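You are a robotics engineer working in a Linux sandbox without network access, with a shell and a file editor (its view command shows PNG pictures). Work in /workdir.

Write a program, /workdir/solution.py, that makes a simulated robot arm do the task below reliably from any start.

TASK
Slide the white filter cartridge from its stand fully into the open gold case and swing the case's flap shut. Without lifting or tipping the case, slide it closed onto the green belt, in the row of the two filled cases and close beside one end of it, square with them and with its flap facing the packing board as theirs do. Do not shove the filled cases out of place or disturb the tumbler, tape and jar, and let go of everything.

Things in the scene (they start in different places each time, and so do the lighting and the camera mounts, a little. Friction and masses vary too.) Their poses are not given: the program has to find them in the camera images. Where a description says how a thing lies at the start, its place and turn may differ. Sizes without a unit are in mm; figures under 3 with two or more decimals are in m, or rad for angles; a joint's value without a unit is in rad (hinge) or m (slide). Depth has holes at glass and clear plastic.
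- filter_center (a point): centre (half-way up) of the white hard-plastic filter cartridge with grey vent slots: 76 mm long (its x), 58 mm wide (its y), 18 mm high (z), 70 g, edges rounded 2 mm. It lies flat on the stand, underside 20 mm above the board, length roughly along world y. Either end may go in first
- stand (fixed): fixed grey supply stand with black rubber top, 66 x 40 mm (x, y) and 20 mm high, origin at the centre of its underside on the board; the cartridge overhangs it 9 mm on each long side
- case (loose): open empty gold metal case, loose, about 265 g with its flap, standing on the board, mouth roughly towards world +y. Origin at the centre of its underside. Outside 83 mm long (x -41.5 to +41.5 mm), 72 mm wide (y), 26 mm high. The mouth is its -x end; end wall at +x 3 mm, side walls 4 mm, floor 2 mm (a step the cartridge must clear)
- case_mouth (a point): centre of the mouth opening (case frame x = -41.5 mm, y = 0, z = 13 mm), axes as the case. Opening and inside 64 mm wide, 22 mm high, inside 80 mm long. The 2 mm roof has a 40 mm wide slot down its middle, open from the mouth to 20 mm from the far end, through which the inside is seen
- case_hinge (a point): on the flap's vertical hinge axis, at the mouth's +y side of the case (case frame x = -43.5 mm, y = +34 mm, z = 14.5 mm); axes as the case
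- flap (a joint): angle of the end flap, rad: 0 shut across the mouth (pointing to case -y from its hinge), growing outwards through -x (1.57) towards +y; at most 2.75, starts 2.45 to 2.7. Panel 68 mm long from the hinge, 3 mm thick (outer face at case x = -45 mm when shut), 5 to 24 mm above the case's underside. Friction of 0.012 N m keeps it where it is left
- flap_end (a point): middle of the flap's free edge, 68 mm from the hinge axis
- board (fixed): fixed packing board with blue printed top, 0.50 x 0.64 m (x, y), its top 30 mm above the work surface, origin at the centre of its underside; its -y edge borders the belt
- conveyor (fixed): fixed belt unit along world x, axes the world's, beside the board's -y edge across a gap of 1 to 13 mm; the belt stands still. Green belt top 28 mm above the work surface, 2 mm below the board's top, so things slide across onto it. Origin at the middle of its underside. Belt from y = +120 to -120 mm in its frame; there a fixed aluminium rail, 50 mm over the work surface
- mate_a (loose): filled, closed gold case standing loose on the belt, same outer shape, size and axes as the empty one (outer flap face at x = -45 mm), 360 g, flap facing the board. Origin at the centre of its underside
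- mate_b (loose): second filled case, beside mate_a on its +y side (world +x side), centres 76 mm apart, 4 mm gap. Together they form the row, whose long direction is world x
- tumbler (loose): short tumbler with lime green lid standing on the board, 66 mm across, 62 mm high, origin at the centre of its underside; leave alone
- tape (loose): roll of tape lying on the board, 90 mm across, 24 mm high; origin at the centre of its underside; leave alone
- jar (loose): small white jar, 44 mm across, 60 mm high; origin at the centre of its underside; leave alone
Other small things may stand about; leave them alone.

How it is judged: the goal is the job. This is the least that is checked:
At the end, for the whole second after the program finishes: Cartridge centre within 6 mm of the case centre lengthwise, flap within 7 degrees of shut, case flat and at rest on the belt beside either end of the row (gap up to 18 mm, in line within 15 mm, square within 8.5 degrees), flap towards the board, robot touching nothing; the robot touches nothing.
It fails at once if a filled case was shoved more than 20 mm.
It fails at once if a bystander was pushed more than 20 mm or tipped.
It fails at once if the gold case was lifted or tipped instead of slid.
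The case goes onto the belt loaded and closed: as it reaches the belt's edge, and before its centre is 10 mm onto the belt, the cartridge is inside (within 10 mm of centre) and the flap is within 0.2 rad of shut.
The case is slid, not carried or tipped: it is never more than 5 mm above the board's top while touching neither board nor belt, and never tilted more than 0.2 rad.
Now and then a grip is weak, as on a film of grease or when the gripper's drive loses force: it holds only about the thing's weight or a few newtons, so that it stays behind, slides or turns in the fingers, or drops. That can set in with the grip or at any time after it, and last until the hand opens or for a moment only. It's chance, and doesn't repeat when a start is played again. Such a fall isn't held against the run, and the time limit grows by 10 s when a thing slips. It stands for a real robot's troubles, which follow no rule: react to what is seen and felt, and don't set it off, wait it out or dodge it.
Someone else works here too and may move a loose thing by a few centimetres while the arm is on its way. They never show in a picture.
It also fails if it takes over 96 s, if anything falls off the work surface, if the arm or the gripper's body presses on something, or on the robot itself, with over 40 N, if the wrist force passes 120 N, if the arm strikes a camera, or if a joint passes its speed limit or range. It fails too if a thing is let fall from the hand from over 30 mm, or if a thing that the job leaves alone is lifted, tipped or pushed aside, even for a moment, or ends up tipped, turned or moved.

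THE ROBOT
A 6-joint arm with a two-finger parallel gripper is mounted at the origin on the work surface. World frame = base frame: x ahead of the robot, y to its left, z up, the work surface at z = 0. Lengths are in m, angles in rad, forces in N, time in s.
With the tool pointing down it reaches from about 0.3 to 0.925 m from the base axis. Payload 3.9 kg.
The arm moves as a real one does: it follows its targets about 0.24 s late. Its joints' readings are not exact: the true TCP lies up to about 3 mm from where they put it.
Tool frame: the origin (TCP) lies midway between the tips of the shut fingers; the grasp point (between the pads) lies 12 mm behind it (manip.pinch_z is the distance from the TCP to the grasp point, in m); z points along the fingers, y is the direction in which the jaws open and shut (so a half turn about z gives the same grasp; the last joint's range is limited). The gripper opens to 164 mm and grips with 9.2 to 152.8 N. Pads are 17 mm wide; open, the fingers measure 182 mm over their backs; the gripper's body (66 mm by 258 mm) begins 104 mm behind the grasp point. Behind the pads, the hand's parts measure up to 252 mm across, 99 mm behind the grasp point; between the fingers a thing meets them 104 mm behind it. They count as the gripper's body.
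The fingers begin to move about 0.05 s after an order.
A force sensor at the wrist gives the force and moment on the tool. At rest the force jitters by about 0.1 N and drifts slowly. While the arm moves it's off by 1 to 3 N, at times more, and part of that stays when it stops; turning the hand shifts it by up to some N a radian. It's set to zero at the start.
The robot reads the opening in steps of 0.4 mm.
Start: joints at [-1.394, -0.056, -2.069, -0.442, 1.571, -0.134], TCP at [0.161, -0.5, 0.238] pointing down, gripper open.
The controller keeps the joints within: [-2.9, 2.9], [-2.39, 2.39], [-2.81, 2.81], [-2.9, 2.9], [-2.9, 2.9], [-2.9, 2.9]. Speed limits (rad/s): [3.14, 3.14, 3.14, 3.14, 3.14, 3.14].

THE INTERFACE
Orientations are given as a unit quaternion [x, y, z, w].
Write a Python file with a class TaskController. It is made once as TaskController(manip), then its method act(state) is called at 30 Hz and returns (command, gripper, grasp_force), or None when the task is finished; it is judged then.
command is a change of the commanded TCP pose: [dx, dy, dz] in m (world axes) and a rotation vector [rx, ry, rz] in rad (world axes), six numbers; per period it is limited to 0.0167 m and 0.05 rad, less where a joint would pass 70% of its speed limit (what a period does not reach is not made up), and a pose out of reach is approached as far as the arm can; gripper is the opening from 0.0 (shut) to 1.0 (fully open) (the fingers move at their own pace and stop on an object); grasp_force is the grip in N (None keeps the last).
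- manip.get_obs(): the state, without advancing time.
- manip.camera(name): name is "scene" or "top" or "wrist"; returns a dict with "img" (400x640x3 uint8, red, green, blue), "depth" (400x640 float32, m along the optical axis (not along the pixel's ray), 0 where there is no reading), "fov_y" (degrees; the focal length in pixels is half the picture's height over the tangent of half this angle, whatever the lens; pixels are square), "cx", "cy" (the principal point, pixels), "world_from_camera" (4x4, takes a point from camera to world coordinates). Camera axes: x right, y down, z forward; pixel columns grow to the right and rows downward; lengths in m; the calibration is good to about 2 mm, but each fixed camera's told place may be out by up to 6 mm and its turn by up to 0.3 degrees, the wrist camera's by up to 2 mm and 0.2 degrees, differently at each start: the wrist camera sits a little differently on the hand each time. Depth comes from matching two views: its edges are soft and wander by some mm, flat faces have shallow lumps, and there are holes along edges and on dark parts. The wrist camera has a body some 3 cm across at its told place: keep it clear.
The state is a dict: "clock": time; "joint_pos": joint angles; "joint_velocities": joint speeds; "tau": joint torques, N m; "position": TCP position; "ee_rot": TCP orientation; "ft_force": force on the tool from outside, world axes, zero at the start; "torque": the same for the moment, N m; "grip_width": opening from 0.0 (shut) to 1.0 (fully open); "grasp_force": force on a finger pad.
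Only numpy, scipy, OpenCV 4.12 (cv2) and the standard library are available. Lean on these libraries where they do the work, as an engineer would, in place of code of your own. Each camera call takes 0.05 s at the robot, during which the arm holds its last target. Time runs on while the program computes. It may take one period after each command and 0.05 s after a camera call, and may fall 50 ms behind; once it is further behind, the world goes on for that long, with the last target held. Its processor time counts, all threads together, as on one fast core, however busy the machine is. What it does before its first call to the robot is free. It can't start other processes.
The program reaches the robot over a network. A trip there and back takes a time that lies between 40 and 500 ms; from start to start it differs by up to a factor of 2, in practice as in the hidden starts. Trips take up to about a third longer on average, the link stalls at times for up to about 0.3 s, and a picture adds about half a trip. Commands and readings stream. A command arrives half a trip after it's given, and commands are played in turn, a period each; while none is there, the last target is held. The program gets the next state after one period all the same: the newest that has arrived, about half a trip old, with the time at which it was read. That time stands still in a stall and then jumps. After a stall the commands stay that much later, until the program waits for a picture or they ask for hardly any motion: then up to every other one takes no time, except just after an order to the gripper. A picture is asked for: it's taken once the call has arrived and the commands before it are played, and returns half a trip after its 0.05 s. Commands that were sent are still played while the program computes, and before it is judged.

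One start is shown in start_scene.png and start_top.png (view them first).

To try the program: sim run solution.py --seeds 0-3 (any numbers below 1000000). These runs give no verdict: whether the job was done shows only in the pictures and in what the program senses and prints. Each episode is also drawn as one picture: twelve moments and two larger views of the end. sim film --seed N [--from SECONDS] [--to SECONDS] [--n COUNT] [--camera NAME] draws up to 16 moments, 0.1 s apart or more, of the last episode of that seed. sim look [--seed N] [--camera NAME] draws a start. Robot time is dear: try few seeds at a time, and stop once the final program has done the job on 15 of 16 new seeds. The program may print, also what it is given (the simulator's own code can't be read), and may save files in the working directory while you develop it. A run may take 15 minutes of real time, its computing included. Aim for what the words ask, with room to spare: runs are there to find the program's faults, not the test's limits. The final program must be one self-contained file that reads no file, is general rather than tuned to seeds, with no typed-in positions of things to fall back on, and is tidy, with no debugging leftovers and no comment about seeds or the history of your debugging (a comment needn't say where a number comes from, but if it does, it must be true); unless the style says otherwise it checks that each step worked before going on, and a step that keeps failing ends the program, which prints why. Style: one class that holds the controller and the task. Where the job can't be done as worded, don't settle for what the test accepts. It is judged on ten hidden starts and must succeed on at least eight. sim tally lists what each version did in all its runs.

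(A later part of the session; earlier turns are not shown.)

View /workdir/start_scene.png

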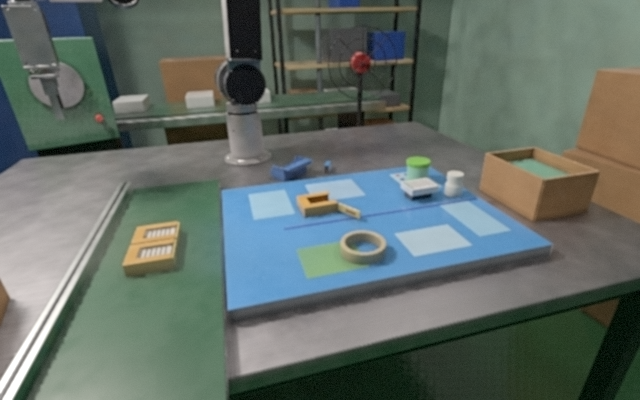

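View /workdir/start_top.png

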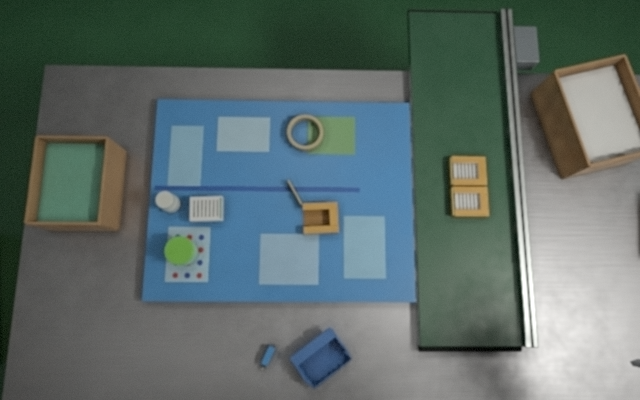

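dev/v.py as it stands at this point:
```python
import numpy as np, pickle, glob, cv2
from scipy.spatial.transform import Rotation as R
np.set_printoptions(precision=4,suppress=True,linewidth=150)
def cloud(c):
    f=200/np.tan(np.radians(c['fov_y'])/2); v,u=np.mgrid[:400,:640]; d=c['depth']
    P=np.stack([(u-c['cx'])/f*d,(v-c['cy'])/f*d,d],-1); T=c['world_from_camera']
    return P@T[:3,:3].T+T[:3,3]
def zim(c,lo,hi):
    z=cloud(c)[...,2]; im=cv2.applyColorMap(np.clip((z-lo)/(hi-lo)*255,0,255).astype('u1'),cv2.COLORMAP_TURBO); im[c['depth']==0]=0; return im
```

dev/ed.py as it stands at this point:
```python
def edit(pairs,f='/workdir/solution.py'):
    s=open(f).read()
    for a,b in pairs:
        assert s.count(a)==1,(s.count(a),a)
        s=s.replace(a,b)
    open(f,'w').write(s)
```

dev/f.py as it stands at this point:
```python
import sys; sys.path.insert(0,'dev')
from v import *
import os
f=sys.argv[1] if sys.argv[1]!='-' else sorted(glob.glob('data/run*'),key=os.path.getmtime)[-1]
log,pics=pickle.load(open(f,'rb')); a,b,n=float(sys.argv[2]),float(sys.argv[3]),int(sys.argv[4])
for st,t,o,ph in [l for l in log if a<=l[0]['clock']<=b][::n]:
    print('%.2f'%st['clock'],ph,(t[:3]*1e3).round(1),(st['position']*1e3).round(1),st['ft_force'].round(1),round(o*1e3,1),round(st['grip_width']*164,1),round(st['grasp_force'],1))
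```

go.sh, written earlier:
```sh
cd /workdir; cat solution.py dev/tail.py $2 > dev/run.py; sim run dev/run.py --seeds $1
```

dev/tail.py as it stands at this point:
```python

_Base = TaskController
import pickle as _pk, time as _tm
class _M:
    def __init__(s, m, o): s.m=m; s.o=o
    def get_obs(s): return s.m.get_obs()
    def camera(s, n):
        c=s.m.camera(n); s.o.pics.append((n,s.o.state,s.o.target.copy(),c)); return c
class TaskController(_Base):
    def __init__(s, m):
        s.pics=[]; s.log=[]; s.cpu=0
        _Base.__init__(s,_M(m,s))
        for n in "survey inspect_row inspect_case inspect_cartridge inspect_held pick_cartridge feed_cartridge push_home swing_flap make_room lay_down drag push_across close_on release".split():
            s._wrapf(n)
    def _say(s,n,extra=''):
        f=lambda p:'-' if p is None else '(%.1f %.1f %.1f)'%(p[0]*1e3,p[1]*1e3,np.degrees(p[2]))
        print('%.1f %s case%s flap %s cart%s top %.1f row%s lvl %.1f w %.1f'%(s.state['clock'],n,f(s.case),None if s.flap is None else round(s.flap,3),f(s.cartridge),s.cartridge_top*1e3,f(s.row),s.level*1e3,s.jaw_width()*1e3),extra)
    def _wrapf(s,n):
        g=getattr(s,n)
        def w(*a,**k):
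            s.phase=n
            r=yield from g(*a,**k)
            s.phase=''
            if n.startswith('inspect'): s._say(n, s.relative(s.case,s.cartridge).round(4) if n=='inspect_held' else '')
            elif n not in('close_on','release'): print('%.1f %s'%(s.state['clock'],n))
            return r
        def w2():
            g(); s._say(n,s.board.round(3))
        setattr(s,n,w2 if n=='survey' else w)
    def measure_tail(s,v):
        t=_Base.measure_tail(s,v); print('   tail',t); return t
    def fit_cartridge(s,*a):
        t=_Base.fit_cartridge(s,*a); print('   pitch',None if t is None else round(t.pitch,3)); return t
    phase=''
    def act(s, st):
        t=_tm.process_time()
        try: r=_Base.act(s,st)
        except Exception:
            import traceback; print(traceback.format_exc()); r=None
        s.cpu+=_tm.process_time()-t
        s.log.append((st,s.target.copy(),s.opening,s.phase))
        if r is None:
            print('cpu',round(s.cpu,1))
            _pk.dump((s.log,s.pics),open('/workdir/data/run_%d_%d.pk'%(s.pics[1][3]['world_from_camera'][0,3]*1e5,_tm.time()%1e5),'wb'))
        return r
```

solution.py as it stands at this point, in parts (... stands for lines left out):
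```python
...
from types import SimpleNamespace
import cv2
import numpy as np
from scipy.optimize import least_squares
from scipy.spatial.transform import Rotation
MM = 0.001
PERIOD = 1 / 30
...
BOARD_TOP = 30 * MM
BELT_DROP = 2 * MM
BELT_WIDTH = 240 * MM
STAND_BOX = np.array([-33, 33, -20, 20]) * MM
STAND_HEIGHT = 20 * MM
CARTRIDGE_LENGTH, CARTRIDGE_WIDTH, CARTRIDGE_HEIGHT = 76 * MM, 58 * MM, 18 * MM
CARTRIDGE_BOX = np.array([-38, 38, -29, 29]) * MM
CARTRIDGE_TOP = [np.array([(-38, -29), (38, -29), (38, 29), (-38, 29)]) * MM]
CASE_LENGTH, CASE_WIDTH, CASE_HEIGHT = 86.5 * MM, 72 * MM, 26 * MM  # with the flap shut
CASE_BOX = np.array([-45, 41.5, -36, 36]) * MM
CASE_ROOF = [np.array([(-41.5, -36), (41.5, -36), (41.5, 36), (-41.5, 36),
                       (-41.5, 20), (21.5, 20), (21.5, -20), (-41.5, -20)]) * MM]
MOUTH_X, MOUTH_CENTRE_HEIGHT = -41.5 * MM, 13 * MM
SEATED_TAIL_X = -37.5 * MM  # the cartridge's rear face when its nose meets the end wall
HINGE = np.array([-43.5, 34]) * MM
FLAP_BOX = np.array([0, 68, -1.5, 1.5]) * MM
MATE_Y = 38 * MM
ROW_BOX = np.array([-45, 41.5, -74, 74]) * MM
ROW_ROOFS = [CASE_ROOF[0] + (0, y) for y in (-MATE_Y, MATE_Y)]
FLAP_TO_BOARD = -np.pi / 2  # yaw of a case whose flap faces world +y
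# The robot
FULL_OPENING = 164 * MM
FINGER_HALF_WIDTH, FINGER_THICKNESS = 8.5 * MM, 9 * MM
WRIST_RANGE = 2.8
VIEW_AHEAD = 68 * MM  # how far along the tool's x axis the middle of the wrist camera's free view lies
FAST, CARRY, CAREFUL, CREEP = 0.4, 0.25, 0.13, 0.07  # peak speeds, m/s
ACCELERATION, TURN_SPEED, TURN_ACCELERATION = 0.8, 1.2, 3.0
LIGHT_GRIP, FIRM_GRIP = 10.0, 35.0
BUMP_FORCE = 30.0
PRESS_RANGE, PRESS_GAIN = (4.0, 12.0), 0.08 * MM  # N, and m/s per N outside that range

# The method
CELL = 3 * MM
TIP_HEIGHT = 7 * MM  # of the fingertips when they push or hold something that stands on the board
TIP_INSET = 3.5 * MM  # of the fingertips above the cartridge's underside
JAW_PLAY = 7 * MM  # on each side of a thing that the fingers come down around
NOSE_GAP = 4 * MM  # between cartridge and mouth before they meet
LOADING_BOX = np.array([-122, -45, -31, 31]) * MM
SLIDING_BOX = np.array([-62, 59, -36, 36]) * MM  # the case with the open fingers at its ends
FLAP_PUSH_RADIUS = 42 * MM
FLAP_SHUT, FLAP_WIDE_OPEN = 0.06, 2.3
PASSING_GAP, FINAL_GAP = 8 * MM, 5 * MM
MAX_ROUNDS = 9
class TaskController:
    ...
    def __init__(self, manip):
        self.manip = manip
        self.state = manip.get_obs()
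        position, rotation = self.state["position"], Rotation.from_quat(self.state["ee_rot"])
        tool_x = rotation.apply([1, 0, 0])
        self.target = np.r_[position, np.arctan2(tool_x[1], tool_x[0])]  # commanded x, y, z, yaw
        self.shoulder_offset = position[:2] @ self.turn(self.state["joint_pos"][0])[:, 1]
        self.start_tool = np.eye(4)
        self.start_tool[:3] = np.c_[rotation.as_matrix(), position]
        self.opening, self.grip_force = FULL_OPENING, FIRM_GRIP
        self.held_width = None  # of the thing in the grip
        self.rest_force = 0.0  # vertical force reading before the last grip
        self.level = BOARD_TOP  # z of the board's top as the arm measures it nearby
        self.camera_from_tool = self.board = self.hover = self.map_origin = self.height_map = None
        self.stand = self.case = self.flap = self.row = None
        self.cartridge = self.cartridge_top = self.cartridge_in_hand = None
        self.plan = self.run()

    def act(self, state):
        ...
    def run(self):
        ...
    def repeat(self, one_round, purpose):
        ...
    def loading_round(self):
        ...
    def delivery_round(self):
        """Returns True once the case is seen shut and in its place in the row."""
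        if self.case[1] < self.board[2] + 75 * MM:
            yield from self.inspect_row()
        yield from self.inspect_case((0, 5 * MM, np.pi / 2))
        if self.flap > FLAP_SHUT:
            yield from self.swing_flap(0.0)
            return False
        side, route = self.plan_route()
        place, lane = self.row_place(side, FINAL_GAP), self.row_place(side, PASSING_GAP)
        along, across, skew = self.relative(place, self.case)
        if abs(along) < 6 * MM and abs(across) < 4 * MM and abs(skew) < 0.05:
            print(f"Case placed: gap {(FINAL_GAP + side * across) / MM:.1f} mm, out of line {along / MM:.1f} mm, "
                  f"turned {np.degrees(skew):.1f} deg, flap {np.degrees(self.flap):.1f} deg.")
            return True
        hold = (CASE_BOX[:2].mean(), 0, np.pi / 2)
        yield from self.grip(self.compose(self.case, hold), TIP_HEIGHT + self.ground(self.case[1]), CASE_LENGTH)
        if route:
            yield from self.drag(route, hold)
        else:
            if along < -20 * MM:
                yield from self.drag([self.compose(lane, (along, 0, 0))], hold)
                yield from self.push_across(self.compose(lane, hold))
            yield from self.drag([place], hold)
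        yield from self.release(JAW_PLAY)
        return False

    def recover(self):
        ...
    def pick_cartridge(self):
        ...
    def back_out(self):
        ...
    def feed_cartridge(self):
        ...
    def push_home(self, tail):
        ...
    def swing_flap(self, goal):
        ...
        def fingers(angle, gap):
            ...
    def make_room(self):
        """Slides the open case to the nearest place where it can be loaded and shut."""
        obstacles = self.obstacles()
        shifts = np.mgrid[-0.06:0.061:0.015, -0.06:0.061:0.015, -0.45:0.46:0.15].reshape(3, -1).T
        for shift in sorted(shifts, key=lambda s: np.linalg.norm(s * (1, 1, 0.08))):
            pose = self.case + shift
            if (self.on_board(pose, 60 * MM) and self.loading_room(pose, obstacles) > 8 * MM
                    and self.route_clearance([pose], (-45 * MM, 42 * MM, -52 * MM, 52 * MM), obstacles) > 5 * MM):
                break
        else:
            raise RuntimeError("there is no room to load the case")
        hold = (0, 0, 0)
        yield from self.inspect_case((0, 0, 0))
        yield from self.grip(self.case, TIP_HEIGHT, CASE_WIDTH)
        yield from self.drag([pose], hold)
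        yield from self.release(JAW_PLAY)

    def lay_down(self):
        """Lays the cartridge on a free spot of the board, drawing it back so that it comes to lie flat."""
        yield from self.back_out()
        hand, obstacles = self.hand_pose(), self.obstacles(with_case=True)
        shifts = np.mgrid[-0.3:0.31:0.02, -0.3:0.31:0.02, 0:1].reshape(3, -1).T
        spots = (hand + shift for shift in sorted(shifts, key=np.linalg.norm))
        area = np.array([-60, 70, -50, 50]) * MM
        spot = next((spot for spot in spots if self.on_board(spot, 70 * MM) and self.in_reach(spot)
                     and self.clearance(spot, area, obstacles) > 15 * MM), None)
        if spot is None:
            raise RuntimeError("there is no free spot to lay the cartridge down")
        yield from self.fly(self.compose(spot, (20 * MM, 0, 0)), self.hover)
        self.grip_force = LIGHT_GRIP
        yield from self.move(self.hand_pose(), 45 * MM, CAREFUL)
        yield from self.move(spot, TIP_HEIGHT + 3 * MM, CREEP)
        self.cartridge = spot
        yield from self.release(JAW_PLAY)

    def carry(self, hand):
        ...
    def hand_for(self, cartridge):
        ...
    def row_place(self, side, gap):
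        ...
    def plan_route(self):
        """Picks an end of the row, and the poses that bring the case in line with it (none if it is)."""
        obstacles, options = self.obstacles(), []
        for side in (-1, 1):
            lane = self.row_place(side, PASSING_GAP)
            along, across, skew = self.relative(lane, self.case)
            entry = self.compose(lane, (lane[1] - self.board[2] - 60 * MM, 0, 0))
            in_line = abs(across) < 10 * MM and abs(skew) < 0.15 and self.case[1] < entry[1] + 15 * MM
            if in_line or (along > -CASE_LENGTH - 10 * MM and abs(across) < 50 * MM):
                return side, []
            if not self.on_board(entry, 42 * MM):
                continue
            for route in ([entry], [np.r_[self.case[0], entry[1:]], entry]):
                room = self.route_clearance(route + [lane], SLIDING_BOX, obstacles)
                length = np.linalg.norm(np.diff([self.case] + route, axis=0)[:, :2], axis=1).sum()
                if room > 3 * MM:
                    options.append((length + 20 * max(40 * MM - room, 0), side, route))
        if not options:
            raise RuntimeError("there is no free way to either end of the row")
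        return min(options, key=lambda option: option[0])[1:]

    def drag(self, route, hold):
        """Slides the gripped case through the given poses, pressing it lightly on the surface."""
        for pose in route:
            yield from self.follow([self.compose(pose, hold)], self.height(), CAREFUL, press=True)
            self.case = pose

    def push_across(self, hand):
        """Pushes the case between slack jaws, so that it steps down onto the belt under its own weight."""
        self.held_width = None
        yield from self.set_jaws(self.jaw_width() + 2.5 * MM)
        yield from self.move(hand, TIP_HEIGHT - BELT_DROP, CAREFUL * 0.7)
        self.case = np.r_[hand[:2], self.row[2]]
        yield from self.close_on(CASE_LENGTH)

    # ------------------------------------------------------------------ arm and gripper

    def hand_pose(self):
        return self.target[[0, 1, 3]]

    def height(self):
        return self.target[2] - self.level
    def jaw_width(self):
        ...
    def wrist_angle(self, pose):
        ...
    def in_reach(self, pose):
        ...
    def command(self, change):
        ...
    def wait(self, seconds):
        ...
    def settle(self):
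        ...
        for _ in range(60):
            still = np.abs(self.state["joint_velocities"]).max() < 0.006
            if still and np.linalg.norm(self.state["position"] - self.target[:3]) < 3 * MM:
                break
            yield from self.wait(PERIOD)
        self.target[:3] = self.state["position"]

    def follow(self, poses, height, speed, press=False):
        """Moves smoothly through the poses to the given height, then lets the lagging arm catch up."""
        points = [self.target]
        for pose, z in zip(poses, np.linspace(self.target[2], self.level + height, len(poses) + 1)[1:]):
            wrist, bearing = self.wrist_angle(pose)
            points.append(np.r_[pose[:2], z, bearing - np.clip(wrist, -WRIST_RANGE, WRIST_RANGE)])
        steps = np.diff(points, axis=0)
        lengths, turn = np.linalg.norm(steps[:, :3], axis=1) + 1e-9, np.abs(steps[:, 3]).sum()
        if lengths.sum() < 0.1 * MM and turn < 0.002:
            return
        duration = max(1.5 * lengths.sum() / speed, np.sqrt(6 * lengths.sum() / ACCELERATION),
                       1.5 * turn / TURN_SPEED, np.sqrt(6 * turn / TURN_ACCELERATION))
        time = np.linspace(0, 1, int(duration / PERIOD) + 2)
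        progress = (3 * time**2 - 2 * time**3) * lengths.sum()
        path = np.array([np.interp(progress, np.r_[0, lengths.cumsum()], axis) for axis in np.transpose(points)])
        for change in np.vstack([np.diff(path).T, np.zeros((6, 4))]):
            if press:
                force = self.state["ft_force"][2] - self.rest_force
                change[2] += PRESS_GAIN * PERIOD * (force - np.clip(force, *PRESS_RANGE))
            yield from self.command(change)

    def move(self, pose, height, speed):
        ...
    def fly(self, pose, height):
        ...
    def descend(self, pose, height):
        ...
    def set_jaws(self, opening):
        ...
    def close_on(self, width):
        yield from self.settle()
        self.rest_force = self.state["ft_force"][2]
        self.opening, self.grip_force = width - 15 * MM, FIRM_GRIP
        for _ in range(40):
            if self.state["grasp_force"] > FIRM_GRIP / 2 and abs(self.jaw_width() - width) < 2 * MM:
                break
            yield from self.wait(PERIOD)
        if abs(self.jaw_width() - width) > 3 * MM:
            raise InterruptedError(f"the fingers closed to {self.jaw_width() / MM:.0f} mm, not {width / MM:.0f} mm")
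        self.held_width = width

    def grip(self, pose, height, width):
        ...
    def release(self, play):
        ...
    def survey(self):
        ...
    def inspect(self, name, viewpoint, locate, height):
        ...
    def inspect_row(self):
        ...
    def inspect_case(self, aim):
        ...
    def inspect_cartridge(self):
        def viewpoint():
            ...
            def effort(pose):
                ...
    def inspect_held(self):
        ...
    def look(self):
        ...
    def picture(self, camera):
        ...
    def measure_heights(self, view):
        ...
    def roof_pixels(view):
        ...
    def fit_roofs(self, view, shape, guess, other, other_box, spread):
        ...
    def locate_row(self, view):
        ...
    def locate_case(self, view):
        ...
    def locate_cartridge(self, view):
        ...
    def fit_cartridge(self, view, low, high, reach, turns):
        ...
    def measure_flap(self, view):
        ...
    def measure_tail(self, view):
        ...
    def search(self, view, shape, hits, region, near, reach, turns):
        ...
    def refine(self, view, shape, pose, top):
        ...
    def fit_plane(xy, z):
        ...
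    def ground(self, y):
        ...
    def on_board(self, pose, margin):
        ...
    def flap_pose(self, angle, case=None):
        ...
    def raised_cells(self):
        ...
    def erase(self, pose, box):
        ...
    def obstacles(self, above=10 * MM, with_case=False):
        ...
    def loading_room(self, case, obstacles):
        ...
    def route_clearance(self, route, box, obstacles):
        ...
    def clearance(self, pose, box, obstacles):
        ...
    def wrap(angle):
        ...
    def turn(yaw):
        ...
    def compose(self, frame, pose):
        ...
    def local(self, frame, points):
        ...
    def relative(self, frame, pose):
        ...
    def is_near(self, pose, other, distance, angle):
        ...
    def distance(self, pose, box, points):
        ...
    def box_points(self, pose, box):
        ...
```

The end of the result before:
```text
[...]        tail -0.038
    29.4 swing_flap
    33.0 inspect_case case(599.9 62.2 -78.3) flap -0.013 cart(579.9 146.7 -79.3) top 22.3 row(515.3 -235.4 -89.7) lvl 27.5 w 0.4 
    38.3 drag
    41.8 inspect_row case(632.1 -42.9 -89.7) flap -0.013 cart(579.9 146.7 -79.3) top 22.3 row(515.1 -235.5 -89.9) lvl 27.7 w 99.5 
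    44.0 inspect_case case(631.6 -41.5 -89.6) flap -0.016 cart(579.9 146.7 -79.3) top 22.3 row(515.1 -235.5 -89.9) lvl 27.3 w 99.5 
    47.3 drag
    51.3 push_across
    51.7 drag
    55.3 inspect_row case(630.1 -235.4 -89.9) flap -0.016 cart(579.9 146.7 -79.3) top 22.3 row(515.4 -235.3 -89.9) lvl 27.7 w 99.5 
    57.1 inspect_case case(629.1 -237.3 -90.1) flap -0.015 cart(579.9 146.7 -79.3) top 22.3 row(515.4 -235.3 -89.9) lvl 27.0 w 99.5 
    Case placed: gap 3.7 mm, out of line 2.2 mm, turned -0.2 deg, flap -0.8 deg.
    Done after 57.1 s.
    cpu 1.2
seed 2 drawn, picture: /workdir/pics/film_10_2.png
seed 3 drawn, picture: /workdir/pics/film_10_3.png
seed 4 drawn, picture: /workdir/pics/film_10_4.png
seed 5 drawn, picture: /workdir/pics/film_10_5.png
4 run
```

```bash
cd /workdir; ls -t data/run*; python3 - <<'E'
import sys; sys.path.insert(0,'dev')
from v import *
import os
for f in sorted(glob.glob('data/run*'),key=os.path.getmtime)[1:]:
    log,pics=pickle.load(open(f,'rb')); print(f)
    i=[k for k,l in enumerate(log) if l[3]=='drag'][0]
    for st,t,o,ph in log[i-4:i+12:1]+log[i+12:i+75:5]:
        print('%.2f'%st['clock'],ph,(t[:3]*1e3).round(1),(st['position']*1e3).round(2),st['ft_force'].round(1),st['torque'].round(2),round(st['grip_width']*164,1),round(st['grasp_force'],1))
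E
```

```text
data/run_36877_20140.pk
data/run_34537_20139.pk
data/run_35426_20139.pk
data/run_34431_20037.pk
data/run_35426_20139.pk
36.65 close_on [599.6  63.8  34.9] [599.52  63.8   34.61] [ 0.  -0.7 -0. ] [-0.04 -0.02  0.02] 98.3 0.0
36.67 close_on [599.6  63.8  34.9] [599.56  63.81  34.62] [-0.  -0.8  0. ] [-0.03 -0.02  0.02] 95.5 0.0
36.72 close_on [599.6  63.8  34.9] [599.54  63.79  34.57] [-0.1 -0.9  0.1] [-0.04 -0.01  0.02] 90.3 0.1
36.73 close_on [599.6  63.8  34.9] [599.49  64.01  34.53] [-0.6  0.6  0.3] [0.22 0.09 0.02] 87.9 0.4
36.77 drag [599.7  63.6  34.9] [599.51  63.96  34.54] [-0.2 -1.3  0.3] [-0.16  0.01  0.01] 85.5 35.0
36.81 drag [599.9  63.   34.9] [599.46  63.98  34.5 ] [-0.5 -1.6  0.7] [-0.08  0.14  0.02] 85.5 35.0
36.85 drag [600.2  62.1  34.9] [599.49  63.98  34.54] [-0.4 -1.6  0.7] [-0.1   0.11  0.03] 85.5 35.0
36.88 drag [600.6  60.7  34.9] [599.49  63.96  34.52] [-0.6 -1.6  0.7] [-0.1   0.12  0.02] 85.5 35.0
36.91 drag [601.1  59.1  34.9] [599.52  63.93  34.55] [-0.6 -1.6  0.8] [-0.1   0.12  0.03] 85.5 35.0
36.94 drag [601.7  57.1  34.9] [599.51  63.96  34.54] [-0.6 -1.7  1. ] [-0.11  0.13  0.03] 85.5 35.0
36.98 drag [602.4  54.9  34.8] [599.51  63.98  34.52] [-1.  -1.5  1.6] [-0.11  0.26  0.03] 85.5 35.0
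37.01 drag [603.2  52.4  34.8] [599.47  63.99  34.49] [-1.6 -1.6  2.5] [-0.13  0.36  0.04] 85.5 35.0
37.04 drag [604.   49.6  34.8] [599.55  63.92  34.54] [-2.6 -0.9  4.3] [0.03 0.6  0.04] 85.5 35.0
37.08 drag [604.9  46.7  34.8] [599.56  63.9   34.53] [-4.   2.2  7.1] [0.61 1.01 0.08] 85.5 35.0
37.11 drag [605.9  43.5  34.8] [599.63  63.81  34.55] [-2.7  4.4  7.9] [0.97 0.58 0.02] 85.5 35.0
37.14 drag [607.   40.1  34.8] [599.83  63.42  34.56] [-2.   5.5  7.5] [ 1.07  0.41 -0.  ] 85.5 35.0
37.18 drag [608.1  36.6  34.8] [600.22  62.26  34.57] [-1.7  3.9  5.9] [0.86 0.29 0.02] 85.5 35.0
37.19 drag [614.   17.4  34.8] [600.36  61.94  34.59] [-1.6  3.9  6.1] [0.83 0.29 0.02] 85.5 35.0
37.51 drag [620.2  -2.6  34.8] [605.67  45.31  34.57] [-0.4  2.1  5.7] [0.62 0.18 0.  ] 85.5 35.0
37.67 drag [625.8 -20.8  34.8] [607.66  38.95  34.57] [-2.   4.8  5.5] [0.87 0.28 0.01] 85.5 35.0
37.85 drag [630.1 -34.4  34.8] [612.65  23.28  34.52] [-1.4  3.4  5.5] [ 0.78  0.26 -0.  ] 85.5 35.0
38.00 drag [632.1 -40.9  34.8] [617.94   6.55  34.54] [-0.7  4.4  5.8] [ 0.73  0.24 -0.  ] 85.5 35.0
38.17 drag [632.1 -41.1  34.8] [623.89 -12.53  34.5 ] [-1.6  2.7  4.6] [ 0.67  0.24 -0.  ] 85.5 35.0
38.34 release [632.1 -41.1  34.8] [628.31 -27.12  34.45] [1.2 2.2 4.9] [ 0.62  0.18 -0.04] 85.5 35.0
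38.50 release [632.1 -41.1  34.8] [630.8  -35.28  34.45] [-0.2  2.4  5. ] [ 0.63  0.21 -0.01] 85.5 35.0
38.68 release [632.1 -41.1  34.8] [631.28 -38.82  34.09] [-0.2 -1.  -0.3] [-0.07  0.01  0.01] 90.3 0.0
38.84 release [632.1 -41.1  36.4] [631.4  -40.31  33.96] [-0.2 -0.9 -0.2] [-0.06 -0.01  0.02] 99.1 0.0
39.00 release [632.1 -41.1  50.9] [631.75 -40.84  34.21] [-0.2 -0.5 -0.1] [-0.03 -0.    0.02] 99.5 0.0
39.17 release [632.1 -41.1  73.5] [631.24 -40.97  36.83] [-0.5 -0.7 -0.9] [-0.03  0.    0.03] 99.5 0.0
data/run_34537_20139.pk
37.88 close_on [508.3  -9.   34.9] [508.33  -8.97  34.82] [ 0.7 -0.2 -0.4] [ 0.01 -0.03  0.  ] 100.3 0.0
37.90 close_on [508.3  -9.   34.9] [508.37  -8.96  34.86] [ 0.7 -0.2 -0.4] [ 0.   -0.03  0.01] 98.7 0.0
37.94 close_on [508.3  -9.   34.9] [508.29  -9.    34.77] [ 0.8 -0.2 -0.3] [ 0.   -0.04  0.  ] 94.3 0.0
37.98 close_on [508.3  -9.   34.9] [508.29  -8.97  34.76] [ 0.8 -0.2 -0.3] [ 0.   -0.04 -0.  ] 90.3 0.0
38.01 drag [508.6  -9.1  34.9] [508.26  -8.96  34.74] [-0.8 -7.6 -0.8] [-1.61  0.33  0.03] 85.5 27.0
38.03 drag [509.5  -9.5  34.9] [508.29  -8.87  34.76] [ 0.9 -0.4 -0.5] [-0.02 -0.13  0.01] 85.5 35.0
38.08 drag [510.9 -10.1  34.9] [508.28  -8.89  34.74] [ 0.7 -0.4 -0.2] [-0.06 -0.02  0.01] 85.5 35.0
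38.11 drag [512.7 -10.8  34.9] [508.29  -8.87  34.76] [ 0.7 -0.4 -0.1] [-0.04 -0.01  0.  ] 85.5 35.0
38.14 drag [515.  -11.8  34.9] [508.26  -8.88  34.74] [ 0.6 -0.5  0.1] [-0.04  0.    0.01] 85.5 35.0
38.17 drag [517.6 -12.9  34.9] [508.31  -8.85  34.77] [ 0.5 -0.4 -0.1] [-0.02  0.01  0.01] 85.5 35.0
38.20 drag [520.6 -14.2  34.9] [508.3   -8.9   34.74] [ 0.5 -0.3  0.5] [-0.03  0.07  0.01] 85.5 35.0
38.24 drag [523.9 -15.6  34.9] [508.31  -8.87  34.75] [-1.4  0.   4.3] [-0.03  0.52 -0.  ] 85.5 35.0
38.28 drag [527.4 -17.1  34.9] [508.3   -8.86  34.69] [-6.3  1.  13.7] [ 0.03  1.81 -0.06] 85.5 35.0
38.31 drag [531.  -18.6  34.9] [508.43  -8.9   34.7 ] [-9.6  1.5 15.9] [ 0.08  2.62 -0.09] 85.5 35.0
38.33 drag [534.9 -20.2  34.9] [508.76  -8.95  34.69] [-7.5  0.7 12.1] [ 0.08  2.15 -0.08] 85.5 35.0
38.38 drag [538.8 -21.9  34.9] [509.81  -9.21  34.71] [-7.8  2.5 13.5] [ 0.32  2.29 -0.08] 85.5 35.0
38.41 drag [542.7 -23.6  34.9] [511.03  -9.55  34.69] [-7.6  2.9 13.5] [ 0.45  2.21 -0.07] 85.5 35.0
38.58 drag [561.6 -31.6  34.9] [522.06 -13.86  34.67] [-6.8  3.3 11.4] [ 0.5   1.94 -0.08] 85.5 35.0
38.73 drag [574.6 -37.1  34.9] [537.93 -20.47  34.61] [-6.   2.5  9.8] [ 0.46  1.68 -0.07] 85.5 35.0
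38.83 drag [577.2 -38.1  34.9] [548.78 -25.07  34.56] [-5.9  2.5  9.1] [ 0.42  1.51 -0.06] 85.5 35.0
39.08 release [577.2 -38.1  34.9] [569.26 -33.8   34.47] [-4.2  1.1  8.2] [ 0.4   1.29 -0.03] 85.5 35.0
39.23 release [577.2 -38.1  34.9] [574.41 -36.03  34.5 ] [-5.   2.1  8.5] [ 0.43  1.39 -0.04] 85.5 35.0
39.42 release [577.2 -38.1  34.9] [576.   -36.69  34.47] [-4.9  2.1  8.7] [ 0.45  1.43 -0.04] 85.5 35.0
39.58 release [577.2 -38.1  34.9] [576.36 -36.95  34.21] [ 1.1 -0.  -0.5] [ 0.   -0.02  0.01] 97.9 0.0
39.74 release [577.2 -38.1  43.8] [576.79 -37.62  34.42] [ 0.7  0.1 -0.3] [ 0.01 -0.02  0.01] 99.5 0.0
39.91 release [577.2 -38.1  64.3] [576.57 -37.87  34.67] [ 0.5  0.  -1. ] [ 0.01 -0.02  0.01] 99.5 0.0
40.08 release [577.2 -38.1  87.6] [576.62 -37.99  42.96] [ 0.1  0.6 -0.7] [ 0.   -0.04  0.  ] 99.5 0.0
40.19 release [577.2 -38.1 104.5] [577.05 -38.04  54.93] [ 0.4  0.2 -1. ] [-0.01 -0.05  0.01] 99.5 0.0
40.39 release [577.2 -38.1 107.9] [577.58 -38.16  80.01] [1.1 0.3 1.3] [-0.01 -0.03  0.  ] 99.5 0.0
data/run_36877_20140.pk
38.04 close_on [534.  141.9  37.6] [533.95 141.98  37.41] [-0.6 -0.2 -0.3] [ 0.01  0.01 -0.  ] 99.5 0.0
38.06 close_on [534.  141.9  37.6] [533.92 141.95  37.35] [-0.8 -0.2 -0.4] [ 0.   -0.    0.01] 98.3 0.0
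38.11 close_on [534.  141.9  37.6] [533.93 141.99  37.38] [-0.6 -0.3 -0.5] [ 0.01  0.   -0.  ] 92.3 0.0
38.14 close_on [534.  141.9  37.6] [533.94 141.96  37.36] [-0.8 -1.1 -0.2] [0.08 0.13 0.01] 87.9 0.9
38.16 drag [534.  141.8  37.6] [533.9  142.    37.31] [ 1.1 -7.2 -0. ] [-1.57 -0.52  0.02] 85.5 25.1
38.20 drag [533.8 141.4  37.5] [533.9  142.05  37.33] [-0.3 -1.3 -0.1] [-0.1  -0.08 -0.  ] 85.5 35.0
38.23 drag [533.6 140.8  37.5] [533.91 142.04  37.34] [-0.4 -1.3  0.1] [-0.1  -0.01 -0.  ] 85.5 35.0
38.27 drag [533.4 140.1  37.5] [533.88 142.07  37.32] [-0.5 -1.3 -0.1] [-0.09  0.   -0.02] 85.5 35.0
38.30 drag [533.  139.   37.5] [533.89 142.04  37.33] [-0.4 -1.4  0.1] [-0.1  -0.   -0.01] 85.5 35.0
38.33 drag [532.6 137.8  37.5] [533.88 142.05  37.33] [-0.4 -1.3  0. ] [-0.1   0.01 -0.01] 85.5 35.0
38.38 drag [532.1 136.4  37.5] [533.89 142.04  37.31] [-0.5 -1.4 -0. ] [-0.1   0.01 -0.02] 85.5 35.0
38.41 drag [531.6 134.8  37.5] [533.88 142.03  37.32] [-0.1 -1.  -0.2] [-0.07 -0.13  0.01] 85.5 35.0
38.44 drag [531.  133.   37.5] [533.85 142.06  37.3 ] [ 0.5 -1.1 -0.3] [-0.04 -0.27  0.01] 85.5 35.0
38.46 drag [530.3 131.1  37.5] [533.86 142.02  37.34] [ 0.9 -0.6 -0.2] [ 0.   -0.38 -0.02] 85.5 35.0
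38.51 drag [529.6 129.   37.5] [533.81 141.99  37.31] [1.2 1.7 2.3] [ 0.61 -0.47  0.05] 85.1 35.0
38.53 drag [528.8 126.7  37.5] [533.85 141.92  37.35] [1.6 3.1 3.3] [ 0.83 -0.55  0.07] 85.1 35.0
38.57 drag [528.  124.2  37.5] [533.66 141.61  37.32] [1.5 4.  3.9] [ 0.93 -0.54  0.1 ] 85.1 35.0
38.74 drag [523.1 109.9  37.5] [531.63 135.64  37.32] [0.7 4.7 4. ] [ 1.02 -0.5   0.11] 85.1 35.0
38.91 drag [517.3  92.8  37.5] [528.34 125.59  37.36] [-0.3  4.4  5.5] [ 1.04 -0.52  0.11] 85.1 35.0
39.08 drag [510.8  73.8  37.5] [523.82 111.82  37.39] [1.9 5.2 6. ] [ 1.05 -0.53  0.1 ] 85.1 35.0
39.24 drag [503.9  53.7  37.5] [518.28  95.22  37.43] [2.7 5.2 5.3] [ 1.06 -0.54  0.11] 85.1 35.0
39.40 drag [497.   33.4  37.5] [512.4   77.55  37.48] [1.3 4.8 6.1] [ 1.08 -0.54  0.11] 85.1 35.0
39.58 drag [490.3  13.8  37.5] [505.41  56.75  37.48] [1.9 5.5 6.1] [ 1.12 -0.54  0.09] 85.1 35.0
39.73 drag [484.2  -4.2  37.5] [499.03  37.74  37.53] [0.7 5.8 6.2] [ 1.14 -0.55  0.09] 85.1 35.0
39.91 drag [478.9 -19.7  37.5] [492.09  17.33  37.55] [1.3 6.1 6.5] [ 1.16 -0.57  0.08] 85.1 35.0
40.08 drag [474.7 -31.9  37.5] [486.07  -0.6   37.62] [1.9 5.6 6.6] [ 1.21 -0.57  0.08] 85.1 35.0
40.24 drag [472.  -39.9  37.5] [480.75 -16.17  37.63] [1.5 6.7 7.2] [ 1.24 -0.59  0.08] 85.1 35.0
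40.41 drag [471.1 -42.7  37.5] [476.55 -28.43  37.65] [1.8 5.9 8.3] [ 1.24 -0.59  0.08] 85.1 35.0
40.58 drag [471.1 -42.7  37.5] [473.74 -36.65  37.66] [1.1 5.2 8.2] [ 1.26 -0.59  0.07] 85.1 35.0
```

```bash
cd /workdir; python3 - <<'E'
import sys,re; sys.path.insert(0,'dev')
from ed import edit
s=open('solution.py').read()
def between(a,b): i=s.index(a); return s[i:s.index(b,i)]
edit([
("PRESS_RANGE, PRESS_GAIN = (4.0, 12.0), 0.08 * MM  # N, and m/s per N outside that range\n",""),
("        self.rest_force = 0.0  # vertical force reading before the last grip\n",""),
("""        self.rest_force = self.state["ft_force"][2]
        self.opening, self.grip_force = width - 15 * MM, FIRM_GRIP
""","""        self.opening = width - 15 * MM
        self.grip_force = FIRM_GRIP if width == CARTRIDGE_WIDTH else LIGHT_GRIP
"""),
("> FIRM_GRIP / 2 and","> self.grip_force / 2 and"),
("speed, press=False):","speed):"),
(between("            if press:","            yield from self.command(change)"),""),
(between("        hold = (CASE_BOX[:2].mean()","        yield from self.release(JAW_PLAY)\n        return False"),
"""        yield from self.grip_case((CASE_BOX[:2].mean(), 0, np.pi / 2), CASE_LENGTH)
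        if route:
            yield from self.slide(route)
        else:
            gate = self.compose(lane, (-CASE_LENGTH - 5 * MM, 0, 0))
            yield from self.turn_case(place[2])
            yield from self.shift_case([gate, place] if along < -CASE_LENGTH - 30 * MM else [place])
"""),
(between("        obstacles = self.obstacles()\n        shifts = np.mgrid[-0.06","    def lay_down"),
"""        obstacles, footprint = self.obstacles(), np.array([-45, 42, -52, 52]) * MM
        choices = np.mgrid[-0.75:0.76:0.15, -0.09:0.091:0.015].reshape(2, -1).T
        for turn, shift in sorted(choices, key=lambda choice: np.hypot(*choice * (0.08, 1))):
            turned = self.case + (0, 0, turn)
            route = [turned, self.compose(turned, (0, shift, 0))]
            if (self.on_board(route[-1], 60 * MM) and abs(self.wrap(turned[2] - FLAP_TO_BOARD)) < 1.2
                    and self.loading_room(route[-1], obstacles) > 8 * MM
                    and self.route_clearance(route, footprint, obstacles) > 5 * MM):
                break
        else:
            raise RuntimeError("there is no room to load the case")
        yield from self.inspect_case((0, 0, 0))
        yield from self.grip_case((0, 0, 0), CASE_WIDTH)
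        yield from self.slide(route)
        yield from self.release(JAW_PLAY)

"""),
(between("            for route in ([entry]","        if not options:"),
"""            for stops in ([entry[:2]], [np.r_[self.case[0], entry[1]], entry[:2]]):
                route = self.headed_route(stops, entry[2])
                room = self.route_clearance(route + [lane], SLIDING_BOX, obstacles)
                effort = np.linalg.norm(np.diff([self.case] + route, axis=0) * (1, 1, 0.1), axis=1).sum()
                if room > 3 * MM:
                    options.append((effort + 20 * max(30 * MM - room, 0), side, route))
"""),
(between("    def drag(self","    # ------------------------------------------------------------------ arm"),
'''    def headed_route(self, stops, yaw):
        """Poses that turn the case on the spot and take it lengthwise from stop to stop, ending at a yaw."""
        route, start = [], self.case[:2]
        for stop in stops:
            direction = np.arctan2(*(stop - start)[::-1])
            heading = yaw + np.arctan(np.tan(direction - yaw))
            if np.linalg.norm(stop - start) > 5 * MM:
                route += [np.r_[start, heading], np.r_[stop, heading]]
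                start = stop
        return route + [np.r_[start, yaw]]

    def grip_case(self, hold, width):
        self.hand_on_case = hold
        yield from self.grip(self.compose(self.case, hold), TIP_HEIGHT + self.ground(self.case[1]), width)

    def slide(self, route):
        for pose in route:
            yield from self.turn_case(pose[2])
            if np.linalg.norm(pose[:2] - self.case[:2]) > 5 * MM:
                yield from self.shift_case([pose])

    def turn_case(self, yaw):
        self.case = np.r_[self.case[:2], yaw]
        yield from self.move(np.r_[self.target[:2], yaw + self.hand_on_case[2]], self.height(), CAREFUL)

    def shift_case(self, poses):
        """Slides the gripped case through poses. Along the jaws' axis it is pushed between slack jaws:
        that way only its weight bears on the surface, and it steps down onto the belt by itself."""
        hands, width = [self.compose(pose, self.hand_on_case) for pose in poses], self.held_width
        sideways, ahead, _ = np.abs(self.relative(self.hand_pose(), hands[0]))
        height = self.height() + self.ground(poses[-1][1]) - self.ground(self.case[1])
        self.case = poses[-1]
        if sideways < 0.2 * ahead:
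            self.held_width = None
            yield from self.set_jaws(self.jaw_width() + 2.5 * MM)
            yield from self.follow(hands, height, CAREFUL)
            yield from self.close_on(width)
        else:
            yield from self.follow(hands, height, CREEP)

'''),
("self.stand = self.case = self.flap = self.row = None","self.stand = self.row = self.case = self.flap = self.hand_on_case = None"),
("LIGHT_GRIP, FIRM_GRIP = 10.0","LIGHT_GRIP, FIRM_GRIP = 11.0"),
])
edit([("drag push_across","turn_case shift_case"),("if r is None:\n","if r is None or st['clock']>95:\n            r=None\n")],'dev/tail.py')
E
bash dev/go.sh 2 | cut -c1-190;  python3 dev/f.py - 37 58 6
```

```text
seed 2: ran (63.4 s, 0.12 s of it while the program computed)
  peaks (forces smoothed over 0.04 s; joint_speed as a share of its limit): {'wrist_N': 6.14, 'joint_speed': 0.5}; upsets: ['case was moved 19 mm at 4.0 s']
  printed:
    0.0 survey case(449.7 -12.6 -124.4) flap None cart(653.7 296.4 -105.5) top 38.0 row(467.7 -223.1 -90.0) lvl 30.0 w 163.9 [ 0.356  0.861 -0.103  0.54 ]
    2.8 inspect_row case(449.7 -12.6 -124.4) flap None cart(653.7 296.4 -105.5) top 38.0 row(461.9 -229.4 -89.9) lvl 29.4 w 163.9 
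    6.4 inspect_case case(460.4 -20.3 -123.2) flap 2.613 cart(653.7 296.4 -105.5) top 38.0 row(461.9 -229.4 -89.9) lvl 29.0 w 0.4 
       tail None
       pitch -0.001
    8.9 inspect_cartridge case(460.4 -20.3 -123.2) flap 2.613 cart(642.8 295.4 255.0) top 38.1 row(461.9 -229.4 -89.9) lvl 27.8 w 72.0 
    11.5 pick_cartridge
       pitch 0.001
    14.4 inspect_held case(460.3 -20.3 -123.4) flap 2.614 cart(504.3 49.5 -123.2) top 57.1 row(461.9 -229.4 -89.9) lvl 28.7 w 57.7 [-0.0826 -0.0016  0.0028]
       pitch -0.001
    16.1 inspect_held case(460.4 -20.1 -123.5) flap 2.612 cart(506.0 49.1 -122.9) top 22.3 row(461.9 -229.4 -89.9) lvl 28.5 w 57.7 [-0.0829 -0.0002  0.0099]
    18.5 feed_cartridge
    19.7 inspect_case case(460.2 -20.4 -123.5) flap 2.607 cart(506.0 49.1 -122.9) top 22.3 row(461.9 -229.4 -89.9) lvl 28.9 w 0.4 
       tail -0.0965
    23.5 push_home
    25.6 inspect_case case(460.2 -20.3 -123.4) flap 2.611 cart(506.0 49.1 -122.9) top 22.3 row(461.9 -229.4 -89.9) lvl 28.9 w 0.4 
       tail -0.038
    30.6 swing_flap
    34.3 inspect_case case(459.5 -22.9 -123.5) flap -0.009 cart(506.0 49.1 -122.9) top 22.3 row(461.9 -229.4 -89.9) lvl 29.5 w 0.4 
    40.9 turn_case
    40.9 turn_case
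    43.2 shift_case
    45.2 turn_case
    48.8 inspect_row case(579.4 -43.1 -89.9) flap -0.009 cart(506.0 49.1 -122.9) top 22.3 row(461.9 -229.6 -89.7) lvl 29.4 w 99.9 
    50.9 inspect_case case(578.7 -45.9 -89.6) flap -0.011 cart(506.0 49.1 -122.9) top 22.3 row(461.9 -229.6 -89.7) lvl 28.8 w 99.9 
    53.7 turn_case
    56.6 shift_case
    60.0 inspect_row case(576.9 -229.0 -89.7) flap -0.011 cart(506.0 49.1 -122.9) top 22.3 row(462.0 -229.6 -89.7) lvl 29.4 w 99.9 
    61.9 inspect_case case(576.6 -230.4 -89.7) flap -0.012 cart(506.0 49.1 -122.9) top 22.3 row(462.0 -229.6 -89.7) lvl 28.5 w 99.9 
    Case placed: gap 4.6 mm, out of line 1.4 mm, turned -0.0 deg, flap -0.7 deg.
    Done after 61.9 s.
    cpu 1.3
seed 2 drawn, picture: /workdir/pics/film_11_2.png
1 run
37.02  [460.4 -21.5  43.6] [461.3 -21.7  81.3] [0.2 0.3 0.8] 100.5 100.7 0.0
37.22  [460.4 -21.5  36.5] [461.2 -21.7  58.5] [-0.2  0.1 -1.5] 100.5 100.7 0.0
37.42 close_on [460.4 -21.5  36.5] [460.8 -21.7  42.4] [-0.7  0.3 -0.6] 100.5 100.7 0.0
37.59 close_on [460.4 -21.5  36.5] [460.6 -21.6  37.9] [ 0.2 -0.5  0.3] 100.5 100.7 0.0
37.81 close_on [460.4 -21.5  36.5] [460.6 -21.6  36.8] [ 0.3 -0.1  0. ] 100.5 100.7 0.0
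38.01 close_on [460.4 -21.6  36.7] [460.4 -21.6  36.6] [ 0.2 -0.2  0.5] 71.5 100.7 0.0
38.22 turn_case [460.4 -21.6  36.7] [460.3 -21.5  36.5] [0.  0.6 0.7] 71.5 85.9 11.0
38.42 turn_case [460.4 -21.6  36.7] [460.4 -21.5  36.5] [-0.5  0.8  2. ] 71.5 85.9 11.0
38.61 turn_case [460.4 -21.6  36.7] [460.4 -21.5  36.5] [-0.4  0.4  2.3] 71.5 85.9 11.0
38.82 turn_case [460.4 -21.6  36.7] [460.4 -21.5  36.5] [-0.8  0.7  1.6] 71.5 85.9 11.0
39.02 turn_case [460.4 -21.6  36.7] [460.4 -21.5  36.5] [-0.5 -0.1  2.5] 71.5 85.9 11.0
39.22 turn_case [460.4 -21.6  36.7] [460.4 -21.5  36.5] [-0.3  0.2  1.5] 71.5 85.9 11.0
39.42 turn_case [460.4 -21.6  36.7] [460.4 -21.5  36.5] [-0.1  0.6  1.2] 71.5 85.9 11.0
39.62 turn_case [460.4 -21.6  36.7] [460.4 -21.5  36.5] [1.  0.5 1.1] 71.5 85.9 11.0
39.83 turn_case [460.4 -21.6  36.7] [460.4 -21.4  36.4] [1.1 1.9 1. ] 71.5 85.9 11.0
40.02 turn_case [460.4 -21.6  36.7] [460.4 -21.2  36.5] [0.2 2.6 2.3] 71.5 85.9 11.0
40.21 turn_case [460.4 -21.6  36.7] [460.4 -21.2  36.4] [0.7 2.5 2.3] 71.5 85.9 11.0
40.38 turn_case [460.4 -21.6  36.7] [460.4 -21.2  36.5] [0.8 3.3 2.3] 71.5 85.9 11.0
40.62 turn_case [460.4 -21.6  36.7] [460.5 -21.1  36.5] [0.4 3.4 4.2] 71.5 85.9 11.0
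40.82 turn_case [460.4 -21.6  36.7] [460.5 -21.1  36.5] [-0.5  4.   4.6] 71.5 85.9 11.0
41.01 shift_case [460.4 -21.6  36.7] [460.5 -21.1  36.5] [-0.2  3.6  4.7] 88.4 85.9 11.0
41.22 shift_case [465.  -22.4  36.7] [460.2 -21.8  36.4] [-0.4 -0.2  0.3] 88.4 88.3 0.0
41.42 shift_case [480.3 -25.2  36.7] [460.5 -21.8  36. ] [-1.5  0.  -0.4] 88.4 88.3 0.0
41.62 shift_case [502.5 -29.2  36.7] [469.  -23.5  36. ] [-1.8  0.3 -1.1] 88.4 88.3 0.8
41.80 shift_case [527.4 -33.7  36.7] [484.8 -26.4  36.2] [-2.8  0.6 -2.1] 88.4 88.3 0.7
42.01 shift_case [550.9 -38.   36.7] [508.  -30.5  36.3] [-2.1  0.5 -0.6] 88.4 88.3 0.7
42.22 shift_case [569.  -41.3  36.7] [533.1 -35.1  36.3] [-1.1  0.6 -0.8] 88.4 88.3 0.7
42.42 shift_case [577.5 -42.8  36.7] [554.8 -39.   36.3] [-1.3 -0.2 -1.5] 88.4 88.3 0.7
42.62 shift_case [577.7 -42.8  36.7] [570.1 -41.6  36.4] [-1.3 -0.5 -1.8] 88.4 88.3 0.7
42.82 close_on [577.7 -42.8  36.7] [575.9 -42.5  36.4] [-1.7  0.3 -1.1] 88.4 88.3 0.7
43.02 close_on [577.7 -42.8  36.7] [577.1 -42.7  36.4] [-2.1  0.  -1.3] 88.4 88.3 0.7
43.22 close_on [577.3 -42.7  36.4] [577.4 -42.8  36.4] [-2.5  0.4 -1.2] 71.5 87.5 0.8
43.42 turn_case [577.3 -42.7  36.4] [577.5 -42.7  36.4] [-1.9  0.  -1.5] 71.5 85.9 11.0
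43.62 turn_case [577.3 -42.7  36.4] [577.5 -42.7  36.4] [-0.8 -0.5 -2.2] 71.5 85.9 11.0
43.80 turn_case [577.3 -42.7  36.4] [577.6 -42.8  36.5] [-0.   0.5 -2.6] 71.5 85.9 11.0
44.02 turn_case [577.3 -42.7  36.4] [577.6 -42.6  36.4] [ 0.2 -0.2 -2. ] 71.5 85.9 11.0
44.23 turn_case [577.3 -42.7  36.4] [577.6 -42.6  36.4] [-0.7  0.5 -2.5] 71.5 85.9 11.0
44.42 turn_case [577.3 -42.7  36.4] [577.6 -42.6  36.5] [-0.8  1.1 -2.1] 71.5 85.9 11.0
44.62 turn_case [577.3 -42.7  36.4] [577.7 -42.6  36.5] [-0.7  0.3 -2.6] 71.5 85.9 11.0
44.82 turn_case [577.3 -42.7  36.4] [577.7 -42.6  36.5] [ 0.5  0.6 -1.8] 71.5 85.9 11.0
45.02 turn_case [577.3 -42.7  36.4] [577.7 -42.6  36.5] [-0.2  0.3 -2.6] 71.5 85.9 11.0
45.21 release [577.3 -42.7  36.4] [577.8 -42.6  36.6] [-0.4  0.  -1.4] 71.5 85.9 11.0
45.42 release [577.3 -42.7  36.4] [577.8 -42.7  36.5] [ 0.6  0.4 -1.8] 99.9 85.9 11.0
45.62 release [577.3 -42.7  36.4] [577.8 -42.6  36.6] [-0.1 -0.1  0.2] 99.9 93.1 0.0
45.81 release [577.3 -42.7  42.3] [577.8 -42.6  36.5] [-0.   0.2 -0.2] 99.9 99.9 0.0
46.02 release [577.3 -42.7  65.8] [577.7 -42.7  36.5] [ 0.1 -0.2 -0.4] 99.9 99.9 0.0
46.22 release [577.3 -42.7  93.3] [577.  -42.6  44.1] [ 0.3 -0.  -1.2] 99.9 99.9 0.0
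46.40 release [577.3 -42.7 109.1] [577.6 -42.7  63.8] [-1.  -0.  -0.4] 99.9 99.9 0.0
46.61 release [577.3 -42.7 109.5] [578.  -42.8  90. ] [-0.2 -0.7  0.2] 99.9 99.9 0.0
46.81 inspect_row [570.4 -49.7 112.1] [577.9 -42.8 105.1] [-0.5 -0.3  0.7] 99.9 99.9 0.0
47.02 inspect_row [547.4 -73.1 120.9] [576.4 -44.3 110. ] [1.7 0.6 0.2] 99.9 99.9 0.0
47.23 inspect_row [ 513.9 -107.2  133.7] [562.1 -58.8 115.8] [ 0.6  1.5 -1.7] 99.9 99.9 0.0
47.42 inspect_row [ 476.  -145.8  148.2] [537.2 -84.9 125.7] [ 0.4 -0.4 -0. ] 99.9 99.9 0.0
47.62 inspect_row [ 439.5 -182.9  162.1] [ 503.3 -120.2  139. ] [-0.6  0.5 -0.3] 99.9 99.9 0.0
47.82 inspect_row [ 410.5 -212.4  173.1] [ 466.5 -158.   153.1] [-0.5 -1.1  1.6] 99.9 99.9 0.0
48.01 inspect_row [ 395.  -228.2  179.1] [ 433.9 -190.9  165.3] [-0.6 -0.9  0.3] 99.9 99.9 0.0
48.21 inspect_row [ 393.9 -229.4  179.5] [ 408.6 -215.9  174.7] [-1.7  0.2 -0.8] 99.9 99.9 0.0
48.42 inspect_row [ 393.9 -229.4  179.5] [ 396.8 -227.1  178.7] [-0.3 -0.1  0.5] 99.9 99.9 0.0
48.62 inspect_row [ 393.9 -229.4  179.5] [ 394.6 -229.   179.3] [-0.   0.1 -0.2] 99.9 99.9 0.0
48.98 inspect_case [ 396.2 -226.3  178.3] [ 394.1 -229.4  179.5] [ 0.1  0.3 -0.3] 99.9 99.9 0.0
49.18 inspect_case [ 410.  -205.3  170.4] [ 394.2 -228.9  179.3] [-0.8 -0.3  0.3] 99.9 99.9 0.0
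49.38 inspect_case [ 432.9 -170.4  157.2] [ 401.5 -218.5  175.6] [-0.5 -0.8 -0.1] 99.9 99.9 0.0
49.58 inspect_case [ 459.9 -129.3  141.8] [ 418.7 -192.9  165.7] [ 1.2 -0.3  0.7] 99.9 99.9 0.0
49.78 inspect_case [486.1 -89.5 126.8] [ 442.8 -157.   152.2] [-0.5  0.3  0.2] 99.9 99.9 0.0
49.98 inspect_case [506.5 -58.4 115.1] [ 467.2 -117.7  136.5] [ 0.6 -0.5  0.7] 99.9 99.9 0.0
50.18 inspect_case [516.2 -43.6 109.5] [490.7 -81.4 122.9] [ 1.  -0.5 -0.6] 99.9 99.9 0.0
50.38 inspect_case [516.4 -43.3 109.4] [507.4 -55.6 113.4] [0.4 0.9 0.2] 99.9 99.9 0.0
50.58 inspect_case [516.4 -43.3 109.4] [514.2 -46.  110.2] [ 0.4  0.6 -0.2] 99.9 99.9 0.0
50.77 inspect_case [516.4 -43.3 109.4] [515.9 -43.8 109.7] [ 0.1  0.4 -0.2] 99.9 99.9 0.0
51.15  [525.  -43.7 109.5] [516.3 -43.3 109.6] [-0.1  0.5  0.1] 100.5 100.3 0.0
51.35  [549.6 -43.9 109.2] [519.3 -43.5 109.8] [-0.3  0.2  0.2] 100.5 100.7 0.0
51.55  [572.8 -44.1 108.8] [534.4 -43.6 109.5] [-1.  -0.3 -0.5] 100.5 100.7 0.0
51.75  [578.7 -44.1 108.8] [557.4 -43.8 109.2] [0.4 1.1 0.2] 100.5 100.7 0.0
51.95  [578.7 -44.1 107.5] [573.5 -43.9 108.8] [0.9 0.1 0.7] 100.5 100.7 0.0
52.15  [578.7 -44.1  92.3] [577.9 -43.9 108.5] [0.9 0.3 0.6] 100.5 100.7 0.0
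52.35  [578.7 -44.1  68. ] [579.8 -44.2 102.7] [ 0.1 -0.3  0.4] 100.5 100.7 0.0
52.56  [578.7 -44.1  45.6] [579.5 -44.   83.1] [-0.4  0.7  0.7] 100.5 100.7 0.0
52.75  [578.7 -44.1  35.8] [579.4 -44.   61.1] [-1.2  0.1 -0.8] 100.5 100.7 0.0
52.95  [578.7 -44.1  35.8] [579.  -43.9  43.1] [-0.  -0.4 -1.1] 100.5 100.7 0.0
53.15 close_on [578.7 -44.1  35.8] [579.  -44.   37.1] [-0.1  0.6 -0.3] 100.5 100.7 0.0
53.36 close_on [578.7 -44.1  35.8] [579.1 -44.   36.1] [-0.2  0.2 -0.1] 100.5 100.7 0.0
53.55 close_on [579.1 -44.   36. ] [579.  -44.   35.7] [ 0.   0.2 -0.6] 71.5 98.7 0.0
53.75 shift_case [579.1 -44.   36. ] [578.9 -43.8  35.7] [-0.8  0.4  0.6] 88.4 85.9 11.0
53.95 shift_case [579.1 -46.   36. ] [579.  -43.8  35.7] [-0.1  0.3 -0.2] 88.4 88.3 0.0
54.15 shift_case [579.1 -56.   35.9] [579.  -43.9  35.6] [-0.5  0.8  0.2] 88.4 88.3 0.0
54.35 shift_case [579.2 -72.6  35.7] [578.6 -48.1  35.3] [-0.1  4.4  2.3] 88.4 88.3 2.0
54.55 shift_case [579.2 -94.1  35.5] [578.9 -60.7  35.3] [-1.2  4.   1.9] 88.4 88.3 1.7
54.76 shift_case [ 579.3 -118.5   35.2] [579.3 -79.9  35.3] [-0.6  4.5  2.9] 88.4 88.3 2.0
54.95 shift_case [ 579.1 -144.2   34.9] [ 579.3 -101.4   35. ] [-0.8  4.1  2.9] 88.4 88.3 1.9
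55.14 shift_case [ 578.5 -169.2   34.7] [ 579.1 -125.4   34.6] [-1.   1.5  0.9] 88.4 88.3 1.2
55.35 shift_case [ 577.8 -191.9   34.4] [ 578.5 -151.9   34.2] [ 0.3  1.1 -0.5] 88.4 88.3 0.9
55.55 shift_case [ 577.3 -210.3   34.2] [ 578.2 -175.9   34.1] [ 0.1  2.1 -0.3] 88.4 88.3 1.1
55.75 shift_case [ 577.  -222.7   34.1] [ 577.8 -196.8   34.1] [0.1 2.7 1.2] 88.4 88.3 1.5
55.86 shift_case [ 576.9 -227.2   34. ] [ 577.6 -206.3   34. ] [-0.5  3.4  2.9] 88.4 88.3 1.7
56.15 shift_case [ 576.9 -227.2   34. ] [ 577.1 -222.2   33.8] [0.5 5.  3.6] 88.4 88.3 2.3
56.35 close_on [ 576.9 -227.2   34. ] [ 577.  -225.7   33.8] [0.3 4.4 3.2] 88.4 88.3 2.3
56.54 close_on [ 576.9 -226.5   33.7] [ 576.9 -226.7   33.6] [0.1 4.8 3.4] 71.5 88.3 2.3
56.74 release [ 576.9 -226.5   33.7] [ 576.7 -227.1   33.6] [0.5 4.6 2.9] 71.5 85.9 11.0
56.94 release [ 576.9 -226.5   33.7] [ 576.7 -227.1   33.6] [0.8 4.3 2.8] 99.9 85.9 11.0
57.14 release [ 576.9 -226.5   33.7] [ 576.1 -228.3   33.5] [-0.1  0.3 -0.2] 99.9 98.7 0.0
57.35 release [ 576.9 -226.5   46.4] [ 576.  -228.3   33.4] [0.2 0.2 0.1] 99.9 99.9 0.0
57.55 release [ 576.9 -226.5   73.7] [ 575.6 -228.    36.8] [-0.2  0.6 -1.1] 99.9 99.9 0.0
57.75 release [ 576.9 -226.5   99.7] [ 576.4 -227.9   55.6] [-1.3 -0.5 -1. ] 99.9 99.9 0.0
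57.95 release [ 576.9 -226.5  108.8] [ 576.8 -228.1   81.7] [-0.5  0.4  1.1] 99.9 99.9 0.0
```

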